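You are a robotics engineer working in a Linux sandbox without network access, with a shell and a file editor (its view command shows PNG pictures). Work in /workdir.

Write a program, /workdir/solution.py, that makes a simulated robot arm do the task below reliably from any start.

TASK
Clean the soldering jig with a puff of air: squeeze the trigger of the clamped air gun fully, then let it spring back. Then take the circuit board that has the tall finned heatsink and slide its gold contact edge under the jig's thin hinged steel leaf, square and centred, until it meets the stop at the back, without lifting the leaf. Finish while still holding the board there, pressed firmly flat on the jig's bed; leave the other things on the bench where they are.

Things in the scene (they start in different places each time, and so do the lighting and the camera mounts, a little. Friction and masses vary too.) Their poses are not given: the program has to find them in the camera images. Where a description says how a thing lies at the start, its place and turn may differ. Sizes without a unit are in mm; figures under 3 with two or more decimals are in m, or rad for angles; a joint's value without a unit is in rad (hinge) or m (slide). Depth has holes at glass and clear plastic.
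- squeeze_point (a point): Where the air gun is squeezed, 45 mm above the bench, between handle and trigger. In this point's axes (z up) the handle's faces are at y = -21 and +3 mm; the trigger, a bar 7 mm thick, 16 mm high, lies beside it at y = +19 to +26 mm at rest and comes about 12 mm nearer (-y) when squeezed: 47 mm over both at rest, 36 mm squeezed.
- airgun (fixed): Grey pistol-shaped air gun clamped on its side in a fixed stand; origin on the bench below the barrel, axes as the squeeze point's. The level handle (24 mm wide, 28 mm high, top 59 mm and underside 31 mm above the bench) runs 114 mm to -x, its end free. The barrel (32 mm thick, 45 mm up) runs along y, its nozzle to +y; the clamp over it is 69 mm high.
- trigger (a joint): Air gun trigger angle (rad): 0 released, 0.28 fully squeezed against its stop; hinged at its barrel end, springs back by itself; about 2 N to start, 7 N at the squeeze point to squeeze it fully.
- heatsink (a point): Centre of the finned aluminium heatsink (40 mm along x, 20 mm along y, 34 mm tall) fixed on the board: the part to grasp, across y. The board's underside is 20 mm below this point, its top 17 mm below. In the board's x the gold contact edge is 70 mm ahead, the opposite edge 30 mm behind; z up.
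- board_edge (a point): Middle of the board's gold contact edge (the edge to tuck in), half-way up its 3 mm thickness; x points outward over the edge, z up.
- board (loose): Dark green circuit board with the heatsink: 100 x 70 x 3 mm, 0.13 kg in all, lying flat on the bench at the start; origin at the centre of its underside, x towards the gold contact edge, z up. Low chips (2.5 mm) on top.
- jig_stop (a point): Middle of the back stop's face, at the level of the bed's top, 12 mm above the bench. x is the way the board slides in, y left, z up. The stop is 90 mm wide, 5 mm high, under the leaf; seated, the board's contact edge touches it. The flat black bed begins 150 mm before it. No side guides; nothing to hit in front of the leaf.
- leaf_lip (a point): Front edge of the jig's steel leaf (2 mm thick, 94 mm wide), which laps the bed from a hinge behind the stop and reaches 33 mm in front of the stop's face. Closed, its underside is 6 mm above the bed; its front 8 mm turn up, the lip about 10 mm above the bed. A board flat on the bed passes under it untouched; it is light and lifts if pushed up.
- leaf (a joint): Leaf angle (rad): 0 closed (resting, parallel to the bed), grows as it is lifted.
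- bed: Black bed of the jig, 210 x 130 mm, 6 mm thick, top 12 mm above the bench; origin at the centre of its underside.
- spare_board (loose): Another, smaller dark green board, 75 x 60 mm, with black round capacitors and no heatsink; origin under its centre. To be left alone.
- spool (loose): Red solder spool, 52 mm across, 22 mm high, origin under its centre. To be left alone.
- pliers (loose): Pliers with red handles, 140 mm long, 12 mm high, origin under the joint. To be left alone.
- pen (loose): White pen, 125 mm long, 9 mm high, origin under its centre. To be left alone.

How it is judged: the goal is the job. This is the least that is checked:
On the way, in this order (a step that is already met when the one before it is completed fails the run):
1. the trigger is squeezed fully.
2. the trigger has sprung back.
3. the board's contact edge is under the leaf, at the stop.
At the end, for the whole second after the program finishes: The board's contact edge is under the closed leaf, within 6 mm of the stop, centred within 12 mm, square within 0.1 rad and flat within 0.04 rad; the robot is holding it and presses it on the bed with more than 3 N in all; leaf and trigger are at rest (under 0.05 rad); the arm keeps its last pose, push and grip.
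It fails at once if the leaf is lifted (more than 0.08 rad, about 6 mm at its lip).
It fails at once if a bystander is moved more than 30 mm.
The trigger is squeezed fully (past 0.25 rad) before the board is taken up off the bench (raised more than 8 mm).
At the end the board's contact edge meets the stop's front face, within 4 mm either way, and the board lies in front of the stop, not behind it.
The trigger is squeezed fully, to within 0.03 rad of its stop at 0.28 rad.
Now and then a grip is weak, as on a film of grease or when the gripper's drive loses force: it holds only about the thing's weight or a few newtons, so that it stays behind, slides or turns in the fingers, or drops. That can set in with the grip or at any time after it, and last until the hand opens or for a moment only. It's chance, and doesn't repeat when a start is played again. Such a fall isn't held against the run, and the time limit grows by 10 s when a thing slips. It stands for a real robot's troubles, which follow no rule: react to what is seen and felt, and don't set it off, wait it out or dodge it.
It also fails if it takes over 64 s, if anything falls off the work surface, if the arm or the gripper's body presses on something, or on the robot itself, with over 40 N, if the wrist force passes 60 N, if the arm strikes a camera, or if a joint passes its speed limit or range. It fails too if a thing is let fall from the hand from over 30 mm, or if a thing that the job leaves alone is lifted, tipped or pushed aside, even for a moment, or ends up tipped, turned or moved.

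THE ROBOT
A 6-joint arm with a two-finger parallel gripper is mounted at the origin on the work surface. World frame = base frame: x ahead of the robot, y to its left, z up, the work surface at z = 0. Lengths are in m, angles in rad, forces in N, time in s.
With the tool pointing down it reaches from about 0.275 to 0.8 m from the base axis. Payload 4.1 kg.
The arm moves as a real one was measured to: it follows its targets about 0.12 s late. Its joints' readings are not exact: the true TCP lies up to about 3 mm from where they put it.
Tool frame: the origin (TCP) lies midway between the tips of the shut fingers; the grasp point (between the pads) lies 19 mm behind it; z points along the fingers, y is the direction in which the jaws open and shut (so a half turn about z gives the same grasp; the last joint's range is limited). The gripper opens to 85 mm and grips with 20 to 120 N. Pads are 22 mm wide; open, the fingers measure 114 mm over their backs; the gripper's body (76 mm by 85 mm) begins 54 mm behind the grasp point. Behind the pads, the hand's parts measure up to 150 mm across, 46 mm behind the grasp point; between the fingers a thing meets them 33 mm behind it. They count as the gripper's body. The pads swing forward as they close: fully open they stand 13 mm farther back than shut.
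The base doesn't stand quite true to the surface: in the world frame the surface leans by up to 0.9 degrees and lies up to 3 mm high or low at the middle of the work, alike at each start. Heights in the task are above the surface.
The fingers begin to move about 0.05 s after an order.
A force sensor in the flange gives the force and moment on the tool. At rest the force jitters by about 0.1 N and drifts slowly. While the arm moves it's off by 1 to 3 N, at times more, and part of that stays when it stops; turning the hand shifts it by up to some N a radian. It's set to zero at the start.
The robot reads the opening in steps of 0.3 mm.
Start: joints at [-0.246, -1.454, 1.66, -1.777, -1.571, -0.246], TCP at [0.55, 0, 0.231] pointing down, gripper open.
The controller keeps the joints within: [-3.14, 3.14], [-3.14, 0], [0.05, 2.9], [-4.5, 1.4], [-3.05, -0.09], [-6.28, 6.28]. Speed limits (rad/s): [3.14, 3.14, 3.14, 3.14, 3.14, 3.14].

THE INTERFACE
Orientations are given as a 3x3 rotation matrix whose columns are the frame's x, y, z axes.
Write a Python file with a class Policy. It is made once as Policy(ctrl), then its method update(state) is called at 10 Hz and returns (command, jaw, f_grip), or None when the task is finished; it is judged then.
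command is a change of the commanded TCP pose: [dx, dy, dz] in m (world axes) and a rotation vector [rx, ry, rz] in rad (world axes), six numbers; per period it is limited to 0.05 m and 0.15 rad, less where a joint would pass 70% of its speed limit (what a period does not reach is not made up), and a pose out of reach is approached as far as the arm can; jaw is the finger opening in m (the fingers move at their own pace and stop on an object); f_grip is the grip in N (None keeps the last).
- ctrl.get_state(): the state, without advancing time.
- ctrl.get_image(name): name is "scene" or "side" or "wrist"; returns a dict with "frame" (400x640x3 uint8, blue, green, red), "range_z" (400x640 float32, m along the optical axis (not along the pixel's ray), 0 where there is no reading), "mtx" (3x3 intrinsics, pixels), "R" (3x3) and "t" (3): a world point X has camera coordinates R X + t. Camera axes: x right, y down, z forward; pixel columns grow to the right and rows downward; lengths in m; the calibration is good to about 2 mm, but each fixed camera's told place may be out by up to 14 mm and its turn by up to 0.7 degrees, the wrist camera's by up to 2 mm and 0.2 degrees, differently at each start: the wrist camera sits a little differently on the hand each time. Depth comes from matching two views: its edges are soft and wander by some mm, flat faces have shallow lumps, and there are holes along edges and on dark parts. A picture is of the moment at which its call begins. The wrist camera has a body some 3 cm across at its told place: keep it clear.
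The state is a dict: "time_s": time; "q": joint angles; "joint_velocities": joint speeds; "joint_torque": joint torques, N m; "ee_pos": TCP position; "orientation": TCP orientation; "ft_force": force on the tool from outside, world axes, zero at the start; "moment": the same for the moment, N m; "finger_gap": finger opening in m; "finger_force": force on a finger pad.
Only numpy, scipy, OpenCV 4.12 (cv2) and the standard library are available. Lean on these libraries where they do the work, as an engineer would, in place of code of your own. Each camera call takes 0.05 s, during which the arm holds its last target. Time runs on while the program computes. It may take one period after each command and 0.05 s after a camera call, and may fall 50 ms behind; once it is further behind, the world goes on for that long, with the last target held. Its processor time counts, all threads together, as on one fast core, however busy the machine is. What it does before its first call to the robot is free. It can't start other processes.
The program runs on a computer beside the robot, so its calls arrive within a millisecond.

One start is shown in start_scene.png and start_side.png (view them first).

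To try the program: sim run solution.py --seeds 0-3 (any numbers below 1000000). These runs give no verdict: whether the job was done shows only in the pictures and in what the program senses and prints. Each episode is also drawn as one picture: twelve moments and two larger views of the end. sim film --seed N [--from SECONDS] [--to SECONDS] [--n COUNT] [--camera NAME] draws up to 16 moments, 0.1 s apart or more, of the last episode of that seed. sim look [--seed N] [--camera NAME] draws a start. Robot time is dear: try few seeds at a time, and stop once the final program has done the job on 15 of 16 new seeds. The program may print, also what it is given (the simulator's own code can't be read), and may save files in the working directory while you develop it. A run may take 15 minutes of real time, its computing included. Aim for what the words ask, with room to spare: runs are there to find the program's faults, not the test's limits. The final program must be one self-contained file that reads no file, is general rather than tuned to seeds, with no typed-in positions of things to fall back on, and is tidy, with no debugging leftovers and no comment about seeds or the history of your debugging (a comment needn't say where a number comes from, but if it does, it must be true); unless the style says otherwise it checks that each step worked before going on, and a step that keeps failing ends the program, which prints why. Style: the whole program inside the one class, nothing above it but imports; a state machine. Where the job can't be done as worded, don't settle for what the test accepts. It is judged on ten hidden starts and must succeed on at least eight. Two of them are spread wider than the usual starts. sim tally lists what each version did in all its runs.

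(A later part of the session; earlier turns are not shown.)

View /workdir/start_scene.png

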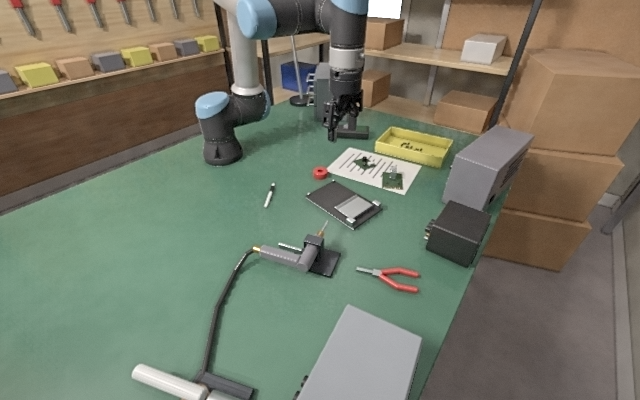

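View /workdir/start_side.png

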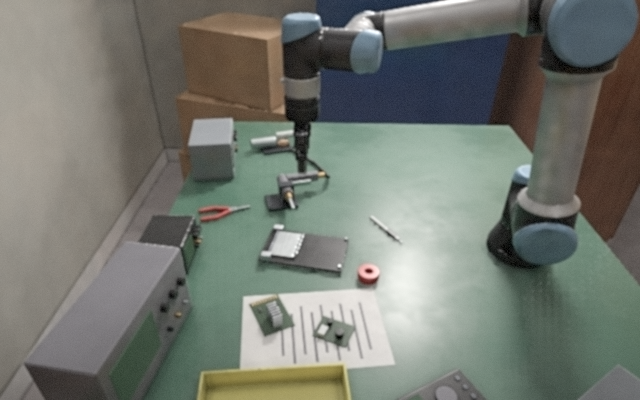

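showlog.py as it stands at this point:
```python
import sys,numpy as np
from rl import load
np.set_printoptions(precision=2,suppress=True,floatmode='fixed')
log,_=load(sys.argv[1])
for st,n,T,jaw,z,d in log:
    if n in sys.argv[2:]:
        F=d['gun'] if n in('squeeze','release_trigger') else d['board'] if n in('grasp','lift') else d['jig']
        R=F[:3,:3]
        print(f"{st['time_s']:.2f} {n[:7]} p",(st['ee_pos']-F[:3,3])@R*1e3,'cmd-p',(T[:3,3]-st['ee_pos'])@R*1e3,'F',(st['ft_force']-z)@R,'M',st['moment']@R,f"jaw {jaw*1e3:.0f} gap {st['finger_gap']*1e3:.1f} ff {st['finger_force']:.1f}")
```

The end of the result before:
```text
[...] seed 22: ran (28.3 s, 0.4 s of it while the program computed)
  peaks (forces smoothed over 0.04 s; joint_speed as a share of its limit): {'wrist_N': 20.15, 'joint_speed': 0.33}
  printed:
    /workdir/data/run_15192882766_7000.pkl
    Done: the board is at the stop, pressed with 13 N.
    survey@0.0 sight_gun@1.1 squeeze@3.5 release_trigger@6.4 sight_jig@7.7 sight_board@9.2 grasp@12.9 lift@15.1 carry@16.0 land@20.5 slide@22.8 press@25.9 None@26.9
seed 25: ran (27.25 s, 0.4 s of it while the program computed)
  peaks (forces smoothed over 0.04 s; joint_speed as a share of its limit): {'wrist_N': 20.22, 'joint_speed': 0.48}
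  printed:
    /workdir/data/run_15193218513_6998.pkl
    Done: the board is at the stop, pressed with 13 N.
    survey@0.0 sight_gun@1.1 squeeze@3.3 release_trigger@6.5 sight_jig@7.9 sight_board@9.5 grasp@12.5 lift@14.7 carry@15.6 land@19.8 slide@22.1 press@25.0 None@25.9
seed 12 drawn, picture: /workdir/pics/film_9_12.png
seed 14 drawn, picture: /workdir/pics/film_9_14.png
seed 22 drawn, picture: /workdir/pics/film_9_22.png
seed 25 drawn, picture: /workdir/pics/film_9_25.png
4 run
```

```bash
cd /workdir; python3 showlog.py data/run_15192949458_6996.pkl squeeze land slide let_go press | cut -c1-170
```

View /workdir/pics/film_9_12.png

```text
3.48 squeeze p [ -6.45   3.27 127.93] cmd-p [  0.90  -1.66 -15.03] F [-0.52  0.27  0.14] M [-0.02 -0.04  0.02] jaw 85 gap 85.1 ff 0.0
3.67 squeeze p [ -6.12   2.71 125.39] cmd-p [  2.23  -4.09 -40.37] F [-0.06 -0.23  1.87] M [-0.00 -0.01 -0.00] jaw 85 gap 85.1 ff 0.0
3.77 squeeze p [ -5.08   0.87 111.97] cmd-p [  2.08  -3.87 -41.97] F [-1.50 -0.36  2.60] M [ 0.00 -0.01  0.00] jaw 85 gap 85.1 ff 0.0
3.88 squeeze p [-4.03 -1.13 89.75] cmd-p [  1.03  -1.87 -19.75] F [-0.38  0.29 -1.41] M [-0.01 -0.04  0.01] jaw 85 gap 85.1 ff 0.0
3.98 squeeze p [-3.47 -2.23 74.64] cmd-p [ 0.47 -0.77 -4.64] F [ 0.27 -0.32 -0.80] M [-0.00 -0.04  0.02] jaw 85 gap 85.1 ff 0.0
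4.08 squeeze p [-3.17 -2.76 70.73] cmd-p [ 0.17 -0.24 -0.73] F [-0.47  0.42  0.26] M [-0.01 -0.04  0.01] jaw 85 gap 85.1 ff 0.0
4.17 squeeze p [-3.05 -2.94 70.08] cmd-p [ 0.05 -0.06 -0.08] F [-0.72 -0.14  0.52] M [ 0.00 -0.03  0.01] jaw 85 gap 85.1 ff 0.0
4.28 squeeze p [-3.01 -2.98 70.01] cmd-p [ 0.01 -0.02 -2.28] F [0.00 0.00 0.00] M [-0.00 -0.03  0.01] jaw 85 gap 85.1 ff 0.0
4.38 squeeze p [-2.98 -3.04 69.63] cmd-p [-0.02  0.04 -7.76] F [0.21 0.07 0.01] M [-0.02 -0.04  0.01] jaw 85 gap 85.1 ff 0.0
4.47 squeeze p [-2.94 -3.10 67.32] cmd-p [ -0.06   0.10 -13.46] F [-0.01  0.26  0.64] M [-0.02 -0.01  0.01] jaw 85 gap 85.1 ff 0.0
4.58 squeeze p [-2.95 -3.08 61.98] cmd-p [ -0.05   0.08 -16.84] F [ 0.12 -0.33  0.72] M [-0.02 -0.04  0.02] jaw 85 gap 85.1 ff 0.0
4.67 squeeze p [-2.94 -3.10 54.57] cmd-p [ -0.06   0.10 -17.45] F [ 0.09  0.44 -0.14] M [-0.00 -0.03  0.01] jaw 85 gap 85.1 ff 0.0
4.78 squeeze p [-2.97 -3.05 46.24] cmd-p [ -0.03   0.05 -14.96] F [0.54 0.29 0.14] M [ 0.01 -0.04  0.01] jaw 85 gap 85.1 ff 0.0
4.88 squeeze p [-3.00 -3.00 38.44] cmd-p [ 0.00 -0.00 -9.44] F [-0.13  0.11  0.04] M [ 0.01 -0.04  0.02] jaw 85 gap 85.1 ff 0.0
4.97 squeeze p [-3.01 -3.00 32.75] cmd-p [ 0.01  0.00 -3.75] F [0.25 0.01 0.09] M [-0.01 -0.03 -0.01] jaw 85 gap 85.1 ff 0.0
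5.08 squeeze p [-3.06 -2.92 29.81] cmd-p [ 0.06 -0.08 -0.81] F [ 0.02 -0.34 -0.44] M [-0.00 -0.05  0.01] jaw 85 gap 85.1 ff 0.0
5.17 squeeze p [-3.03 -2.96 29.11] cmd-p [ 0.03 -0.04 -0.11] F [0.06 0.36 0.16] M [ 0.00 -0.02 -0.01] jaw 46 gap 85.1 ff 0.0
5.28 squeeze p [-3.01 -2.99 29.01] cmd-p [ 0.01 -0.01 -0.01] F [-0.00 -0.24 -0.15] M [ 0.00 -0.04  0.01] jaw 46 gap 79.4 ff 0.0
5.38 squeeze p [-3.00 -3.00 29.00] cmd-p [ 0.00 -0.00  0.00] F [ 0.06 -0.01  0.38] M [-0.00 -0.02  0.01] jaw 46 gap 65.8 ff 0.0
5.47 squeeze p [-2.98 -2.83 28.97] cmd-p [-0.02 -0.17  0.03] F [-1.37  4.71  4.39] M [1.26 0.15 0.08] jaw 46 gap 51.1 ff 2.3
5.58 squeeze p [-2.93 -2.68 29.00] cmd-p [-0.07 -0.32 -0.00] F [-0.73  4.55  4.48] M [1.34 0.17 0.07] jaw 46 gap 46.0 ff 2.4
5.67 squeeze p [-2.93 -2.67 29.01] cmd-p [-0.07 -0.33 -0.01] F [-1.15  4.79  4.32] M [1.33 0.17 0.09] jaw 44 gap 46.0 ff 2.4
5.78 squeeze p [-2.90 -2.64 29.02] cmd-p [-0.10 -0.36 -0.02] F [-0.97  5.27  4.91] M [1.48 0.13 0.07] jaw 42 gap 44.2 ff 2.7
5.88 squeeze p [-2.86 -2.61 29.03] cmd-p [-0.14 -0.39 -0.03] F [-0.55  5.63  5.32] M [1.62 0.07 0.07] jaw 40 gap 42.1 ff 2.9
5.97 squeeze p [-2.83 -2.57 29.04] cmd-p [-0.17 -0.43 -0.04] F [-0.10  6.41  5.88] M [ 1.76 -0.00  0.07] jaw 38 gap 40.1 ff 3.2
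6.08 squeeze p [-2.79 -2.53 29.04] cmd-p [-0.21 -0.47 -0.04] F [0.39 6.81 5.99] M [ 1.92 -0.07  0.07] jaw 36 gap 38.0 ff 3.4
6.17 squeeze p [-2.75 -3.11 29.24] cmd-p [-0.25  0.11 -0.24] F [ 2.07 -1.33  0.43] M [-0.16 -0.64 -0.06] jaw 34 gap 36.2 ff 9.9
6.28 squeeze p [-2.74 -3.35 29.31] cmd-p [-0.26  0.32 -0.31] F [ 1.73 -2.98  2.08] M [-0.40 -0.61 -0.05] jaw 32 gap 35.5 ff 24.7
6.38 squeeze p [-2.74 -3.35 29.32] cmd-p [-0.26  0.31 -0.32] F [ 1.79 -2.55  2.42] M [-0.34 -0.61 -0.04] jaw 30 gap 35.5 ff 24.7
6.47 squeeze p [-2.74 -3.36 29.32] cmd-p [-0.26  0.30 -0.32] F [ 1.99 -2.48  2.58] M [-0.29 -0.60 -0.04] jaw 28 gap 35.5 ff 24.6
18.48 land p [-111.41   -0.01   46.03] cmd-p [ 0.08  0.00 -7.90] F [0.00 0.00 0.00] M [-0.04 -0.06  0.04] jaw 0 gap 19.3 ff 41.4
18.62 land p [-111.22    0.01   44.74] cmd-p [ -0.11  -0.01 -14.61] F [ 0.18 -0.71  0.65] M [-0.02 -0.05  0.04] jaw 0 gap 19.3 ff 41.4
18.77 land p [-111.36    0.02   37.48] cmd-p [  0.02  -0.02 -11.56] F [ 0.49 -0.28  0.53] M [-0.02 -0.07  0.04] jaw 0 gap 19.3 ff 41.4
18.93 land p [-111.44   -0.01   30.17] cmd-p [ 0.11  0.01 -5.93] F [ 0.52 -0.54  0.50] M [-0.00 -0.05  0.02] jaw 0 gap 19.3 ff 41.4
19.07 land p [-111.47   -0.01   25.99] cmd-p [ 0.13  0.01 -2.39] F [ 0.20 -0.63 -0.07] M [-0.02 -0.05  0.03] jaw 0 gap 19.3 ff 41.4
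19.23 land p [-111.45   -0.00   24.21] cmd-p [ 0.12  0.00 -0.92] F [ 0.41  0.05 -0.02] M [-0.03 -0.06  0.03] jaw 0 gap 19.3 ff 41.4
19.32 land p [-111.44   -0.01   23.62] cmd-p [ 0.11  0.00 -0.63] F [0.36 0.23 0.21] M [-0.04 -0.06  0.04] jaw 0 gap 19.3 ff 41.4
19.43 land p [-111.43    0.00   23.24] cmd-p [ 0.10 -0.00 -0.55] F [ 0.92 -0.02  0.40] M [-0.02 -0.05  0.02] jaw 0 gap 19.3 ff 41.4
19.52 land p [-111.42   -0.00   22.93] cmd-p [ 0.08  0.00 -0.54] F [ 0.28 -0.23 -0.19] M [-0.03 -0.05  0.02] jaw 0 gap 19.3 ff 41.4
19.62 land p [-111.43    0.00   22.63] cmd-p [ 0.09 -0.00 -0.54] F [ 0.23 -0.32  0.05] M [-0.02 -0.05  0.03] jaw 0 gap 19.3 ff 41.4
19.73 land p [-111.42   -0.01   22.32] cmd-p [ 0.09  0.01 -0.53] F [ 0.61 -0.25 -0.02] M [-0.02 -0.04  0.02] jaw 0 gap 19.3 ff 41.4
19.82 land p [-111.42   -0.00   22.03] cmd-p [ 0.09  0.00 -0.53] F [ 0.44 -0.14 -0.05] M [-0.03 -0.04  0.03] jaw 0 gap 19.3 ff 41.4
19.93 land p [-111.43    0.00   21.73] cmd-p [ 0.09 -0.00 -0.54] F [ 0.12 -0.05  0.00] M [-0.02 -0.04  0.02] jaw 0 gap 19.3 ff 41.4
20.02 land p [-111.43   -0.00   21.43] cmd-p [ 0.09  0.00 -0.53] F [ 0.37  0.10 -0.09] M [-0.03 -0.04  0.03] jaw 0 gap 19.3 ff 41.4
20.12 land p [-111.43   -0.00   21.12] cmd-p [ 0.09  0.00 -0.53] F [ 0.29 -0.31 -0.03] M [-0.02 -0.05  0.03] jaw 0 gap 19.3 ff 41.4
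20.23 land p [-111.43    0.00   20.83] cmd-p [ 0.09 -0.00 -0.54] F [0.65 0.02 0.21] M [-0.03 -0.04  0.02] jaw 0 gap 19.3 ff 41.4
20.32 land p [-111.43   -0.00   20.52] cmd-p [ 0.09  0.00 -0.53] F [ 0.45 -0.01 -0.02] M [-0.03 -0.05  0.02] jaw 0 gap 19.3 ff 41.4
20.43 land p [-111.42   -0.00   20.23] cmd-p [ 0.09  0.00 -0.54] F [ 0.54 -0.18  0.11] M [-0.01 -0.05  0.03] jaw 0 gap 19.3 ff 41.4
20.52 land p [-111.42   -0.00   19.93] cmd-p [ 0.08  0.00 -0.54] F [0.34 0.05 0.27] M [-0.03 -0.05  0.03] jaw 0 gap 19.3 ff 41.4
20.62 land p [-111.43    0.00   19.63] cmd-p [ 0.09  0.00 -0.53] F [ 0.40 -0.22 -0.19] M [-0.04 -0.05  0.03] jaw 0 gap 19.3 ff 41.4
20.73 land p [-111.43   -0.00   19.33] cmd-p [ 0.09  0.00 -0.53] F [ 0.60 -0.10 -0.08] M [-0.04 -0.06  0.04] jaw 0 gap 19.3 ff 41.4
20.82 land p [-111.42   -0.00   19.03] cmd-p [ 0.08  0.00 -0.54] F [ 0.44 -0.35  0.17] M [-0.04 -0.04  0.02] jaw 0 gap 19.3 ff 41.4
20.93 land p [-111.33   -0.00   18.84] cmd-p [-0.00  0.00 -0.64] F [-0.26  0.34  2.80] M [-0.07  0.08  0.02] jaw 0 gap 19.3 ff 41.5
21.02 slide p [-111.20    0.00   18.71] cmd-p [ 2.86 -0.02 -0.53] F [-0.78  0.03  5.20] M [-0.10  0.20  0.02] jaw 0 gap 19.3 ff 41.4
21.18 slide p [-110.66   -0.00   18.46] cmd-p [ 5.33 -0.02 -0.29] F [-1.29 -0.20  5.30] M [-0.12  0.25  0.03] jaw 0 gap 19.3 ff 41.4
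21.27 slide p [-108.37   -0.02   18.44] cmd-p [ 6.03  0.00 -0.29] F [-0.59 -0.37  4.82] M [-0.12  0.20  0.01] jaw 0 gap 19.3 ff 41.4
21.38 slide p [-105.50   -0.02   18.42] cmd-p [ 6.16  0.01 -0.28] F [-1.36 -0.16  5.10] M [-0.13  0.19  0.01] jaw 0 gap 19.3 ff 41.4
21.52 slide p [-102.03   -0.02   18.39] cmd-p [ 5.69  0.01 -0.27] F [-1.12 -0.58  4.84] M [-0.11  0.21  0.03] jaw 0 gap 19.5 ff 41.4
21.62 slide p [-99.43  -0.03  18.39] cmd-p [ 6.09  0.01 -0.28] F [-1.47 -0.77  5.44] M [-0.11  0.19  0.03] jaw 0 gap 19.5 ff 41.3
21.73 slide p [-96.51  -0.03  18.38] cmd-p [ 6.17  0.01 -0.28] F [-1.00 -0.84  5.30] M [-0.12  0.19  0.04] jaw 0 gap 19.5 ff 41.4
21.82 slide p [-93.52  -0.03  18.37] cmd-p [ 6.18  0.01 -0.28] F [-0.82 -0.79  5.29] M [-0.11  0.18  0.04] jaw 0 gap 19.5 ff 41.4
21.98 slide p [-90.03  -0.03  18.34] cmd-p [ 5.69  0.02 -0.26] F [-1.30  0.42  5.55] M [-0.13  0.21  0.05] jaw 0 gap 19.5 ff 41.4
22.07 slide p [-87.43  -0.02  18.36] cmd-p [ 6.09  0.01 -0.29] F [-0.71 -0.31  4.90] M [-0.12  0.18  0.03] jaw 0 gap 19.5 ff 41.3
22.18 slide p [-84.50  -0.03  18.35] cmd-p [ 6.16  0.01 -0.30] F [-1.11 -0.14  5.35] M [-0.14  0.19  0.03] jaw 0 gap 19.5 ff 41.4
22.27 slide p [-81.51  -0.03  18.34] cmd-p [ 6.18  0.01 -0.30] F [-1.22  0.04  4.77] M [-0.12  0.19  0.04] jaw 0 gap 19.5 ff 41.4
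22.43 slide p [-78.03  -0.03  18.31] cmd-p [ 5.69  0.01 -0.29] F [-0.68  0.07  4.90] M [-0.14  0.22  0.02] jaw 0 gap 19.5 ff 41.4
22.52 slide p [-75.43  -0.02  18.32] cmd-p [ 6.09  0.00 -0.32] F [-0.83 -0.99  4.32] M [-0.12  0.21  0.01] jaw 0 gap 19.5 ff 41.4
22.62 slide p [-72.50  -0.02  18.30] cmd-p [ 5.17  0.00 -0.32] F [-1.21 -0.60  4.62] M [-0.11  0.18  0.03] jaw 0 gap 19.5 ff 41.4
22.73 slide p [-69.68  -0.03  18.28] cmd-p [ 2.76  0.01 -0.32] F [-1.05 -0.86  4.79] M [-0.11  0.16  0.03] jaw 0 gap 19.5 ff 41.4
22.88 slide p [-67.36  -0.04  18.24] cmd-p [ 0.83  0.02 -0.29] F [-1.05 -0.27  5.01] M [-0.12  0.18  0.03] jaw 0 gap 19.5 ff 41.4
22.98 slide p [-66.82  -0.03  18.23] cmd-p [ 0.69  0.02 -0.31] F [-0.99 -0.37  5.03] M [-0.11  0.17  0.03] jaw 0 gap 19.5 ff 41.4
23.07 slide p [-66.40  -0.03  18.22] cmd-p [ 0.68  0.01 -0.30] F [-1.31 -0.39  5.24] M [-0.10  0.18  0.02] jaw 0 gap 19.5 ff 41.4
23.18 slide p [-65.99  -0.03  18.22] cmd-p [ 0.66  0.01 -0.32] F [-1.26 -0.30  5.10] M [-0.11  0.17  0.03] jaw 0 gap 19.5 ff 41.4
23.32 slide p [-65.54  -0.03  18.18] cmd-p [ 0.61  0.01 -0.30] F [-1.21 -0.62  4.91] M [-0.10  0.18  0.03] jaw 0 gap 19.5 ff 41.4
23.43 slide p [-65.19  -0.02  18.18] cmd-p [ 0.66  0.01 -0.31] F [-1.29 -0.41  5.05] M [-0.12  0.20  0.03] jaw 0 gap 19.5 ff 41.4
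23.52 slide p [-64.79  -0.02  18.17] cmd-p [ 0.66  0.01 -0.32] F [-0.79 -0.46  4.62] M [-0.12  0.18  0.02] jaw 0 gap 19.5 ff 41.4
23.62 slide p [-64.40  -0.02  18.15] cmd-p [ 0.67  0.01 -0.32] F [-0.73 -0.58  4.64] M [-0.13  0.20  0.03] jaw 0 gap 19.5 ff 41.4
23.77 slide p [-63.93  -0.03  18.12] cmd-p [ 0.61  0.01 -0.31] F [-0.46 -0.20  4.38] M [-0.16  0.20  0.01] jaw 0 gap 19.5 ff 41.4
23.88 slide p [-63.59  -0.02  18.11] cmd-p [ 0.66  0.00 -0.32] F [-0.90 -0.21  4.64] M [-0.15  0.20  0.01] jaw 0 gap 19.5 ff 41.4
23.98 slide p [-63.29  -0.03  18.03] cmd-p [ 0.76  0.01 -0.27] F [-1.85 -0.21  4.44] M [-0.17  0.50  0.03] jaw 0 gap 19.5 ff 41.4
24.07 slide p [-63.03  -0.03  17.90] cmd-p [ 0.90  0.01 -0.18] F [-2.50 -0.32  3.53] M [-0.19  0.66  0.04] jaw 0 gap 19.5 ff 41.4
24.23 slide p [-62.67  -0.03  17.77] cmd-p [ 0.95  0.01 -0.09] F [-3.12 -0.65  2.76] M [-0.22  0.75  0.06] jaw 0 gap 19.5 ff 41.4
24.32 slide p [-62.37  -0.03  17.69] cmd-p [ 1.04  0.02 -0.06] F [-3.36 -0.48  2.74] M [-0.22  0.81  0.06] jaw 0 gap 19.5 ff 41.4
24.43 slide p [-62.01  -0.03  17.62] cmd-p [ 1.09  0.02 -0.04] F [-3.44 -0.78  2.66] M [-0.20  0.82  0.07] jaw 0 gap 19.5 ff 41.4
24.52 slide p [-61.64  -0.03  17.54] cmd-p [ 1.11  0.02 -0.01] F [-3.40 -0.81  2.61] M [-0.19  0.83  0.06] jaw 0 gap 19.5 ff 41.4
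24.68 slide p [-61.18  -0.03  17.47] cmd-p [1.05 0.01 0.01] F [-3.13 -0.66  2.74] M [-0.21  0.85  0.07] jaw 0 gap 19.5 ff 41.4
24.77 slide p [-60.84  -0.03  17.43] cmd-p [1.11 0.01 0.00] F [-3.39 -0.44  2.72] M [-0.20  0.84  0.08] jaw 0 gap 19.5 ff 41.3
24.88 slide p [-60.46  -0.03  17.37] cmd-p [1.13 0.01 0.01] F [-3.43 -0.58  2.60] M [-0.19  0.83  0.08] jaw 0 gap 19.5 ff 41.1
24.98 slide p [-60.06  -0.03  17.31] cmd-p [0.00 0.00 0.00] F [-3.41 -0.51  2.22] M [-0.23  0.84  0.08] jaw 0 gap 19.5 ff 41.0
25.07 let_go p [-59.83  -0.03  17.28] cmd-p [-0.23  0.00  0.03] F [-2.57 -0.79  2.17] M [-0.19  0.64  0.08] jaw 46 gap 19.5 ff 40.9
25.18 let_go p [-59.95  -0.03  17.30] cmd-p [-0.11 -0.00  0.01] F [ 0.04 -0.29  0.95] M [-0.02 -0.04  0.03] jaw 46 gap 25.4 ff 0.0
25.27 let_go p [-60.04  -0.03  17.31] cmd-p [-0.02 -0.00  0.00] F [ 0.30 -0.41  1.12] M [-0.02 -0.05  0.04] jaw 46 gap 40.1 ff 0.0
25.38 let_go p [-60.06  -0.03  17.31] cmd-p [-0.00 -0.00  0.00] F [-0.01 -0.45  1.12] M [-0.02 -0.05  0.03] jaw 46 gap 46.0 ff 0.0
25.48 let_go p [-60.06  -0.03  17.31] cmd-p [-0.00 -0.00  9.37] F [-0.04 -0.45  0.78] M [-0.04 -0.06  0.04] jaw 46 gap 46.0 ff 0.0
25.57 let_go p [-60.26  -0.06  18.79] cmd-p [ 0.20  0.03 28.52] F [ 0.76 -0.28  0.87] M [-0.04 -0.06  0.04] jaw 46 gap 46.0 ff 0.0
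25.68 let_go p [-60.35  -0.08  27.68] cmd-p [ 0.29  0.05 40.26] F [-0.39  0.13  0.46] M [-0.03 -0.05  0.03] jaw 46 gap 46.0 ff 0.0
25.77 let_go p [-60.03  -0.06  45.27] cmd-p [-0.03  0.03 32.04] F [ 0.19 -0.47  0.14] M [-0.04 -0.06  0.04] jaw 46 gap 46.0 ff 0.0
25.88 let_go p [-59.67  -0.02  63.72] cmd-p [-0.39 -0.01 13.60] F [ 0.17 -0.87  1.67] M [-0.03 -0.03  0.01] jaw 46 gap 46.0 ff 0.0
25.98 let_go p [-59.64  -0.01  74.27] cmd-p [-0.42 -0.03  3.04] F [ 0.08 -0.82  1.63] M [-0.03 -0.05  0.02] jaw 46 gap 46.0 ff 0.0
26.07 let_go p [-59.88  -0.02  76.88] cmd-p [-0.18 -0.02  0.43] F [ 0.20 -0.03  0.70] M [-0.04 -0.02  0.03] jaw 46 gap 46.0 ff 0.0
29.12 slide p [-64.70  -0.13  19.02] cmd-p [ 0.38  0.38 -0.44] F [-3.29 -0.11  5.97] M [-0.12  0.82 -0.06] jaw 0 gap 19.0 ff 61.7
29.23 slide p [-64.62  -0.08  18.98] cmd-p [ 0.70  0.28 -0.36] F [-6.02 -0.71  9.39] M [-0.18  1.42 -0.02] jaw 0 gap 19.0 ff 62.1
29.32 press p [-64.52   0.10  18.98] cmd-p [ 0.40  0.10 -0.36] F [-11.06  -1.64  13.75] M [-0.50  2.83  0.28] jaw 0 gap 19.0 ff 62.8
29.43 press p [-64.50   0.21  18.99] cmd-p [ 0.07 -0.01 -0.34] F [-14.93  -1.15  15.54] M [-0.41  3.55  0.47] jaw 0 gap 19.0 ff 63.1
29.52 press p [-64.56   0.28  18.99] cmd-p [-0.11 -0.08 -0.36] F [-12.35  -0.69  13.14] M [-0.27  2.92  0.47] jaw 0 gap 19.0 ff 62.8
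29.62 press p [-64.63   0.32  18.99] cmd-p [-0.15 -0.12 -0.42] F [-8.30  0.10 10.14] M [-0.12  1.97  0.41] jaw 0 gap 19.0 ff 62.3
29.73 press p [-64.68   0.34  18.99] cmd-p [-0.15 -0.15 -0.50] F [-6.26  0.61  8.57] M [0.01 1.37 0.36] jaw 0 gap 19.0 ff 62.1
29.82 press p [-64.70   0.34  18.98] cmd-p [-0.15 -0.15 -0.58] F [-5.22  0.79  8.33] M [0.05 1.15 0.34] jaw 0 gap 19.0 ff 62.1
29.93 press p [-64.71   0.35  18.96] cmd-p [-0.15 -0.15 -0.62] F [-5.02  0.75  9.58] M [0.04 1.20 0.35] jaw 0 gap 19.0 ff 62.2
30.02 press p [-64.71   0.35  18.96] cmd-p [-0.19 -0.15 -0.66] F [-5.66  0.46 10.84] M [0.03 1.36 0.35] jaw 0 gap 19.0 ff 62.3
30.12 press p [-64.71   0.35  18.95] cmd-p [-0.25 -0.15 -0.69] F [-6.09  0.79 11.77] M [0.02 1.46 0.34] jaw 0 gap 19.0 ff 62.3
30.23 press p [-64.71   0.35  18.94] cmd-p [-0.29 -0.15 -0.71] F [-6.02  0.80 11.98] M [0.03 1.43 0.35] jaw 0 gap 19.0 ff 62.4
30.32 press p [-64.71   0.35  18.94] cmd-p [-0.31 -0.15 -0.74] F [-5.48  0.72 12.16] M [0.05 1.35 0.34] jaw 0 gap 19.0 ff 62.4
30.43 press p [-64.71   0.34  18.94] cmd-p [-0.33 -0.15 -0.77] F [-5.11  0.59 12.07] M [0.04 1.29 0.34] jaw 0 gap 19.0 ff 62.4
```

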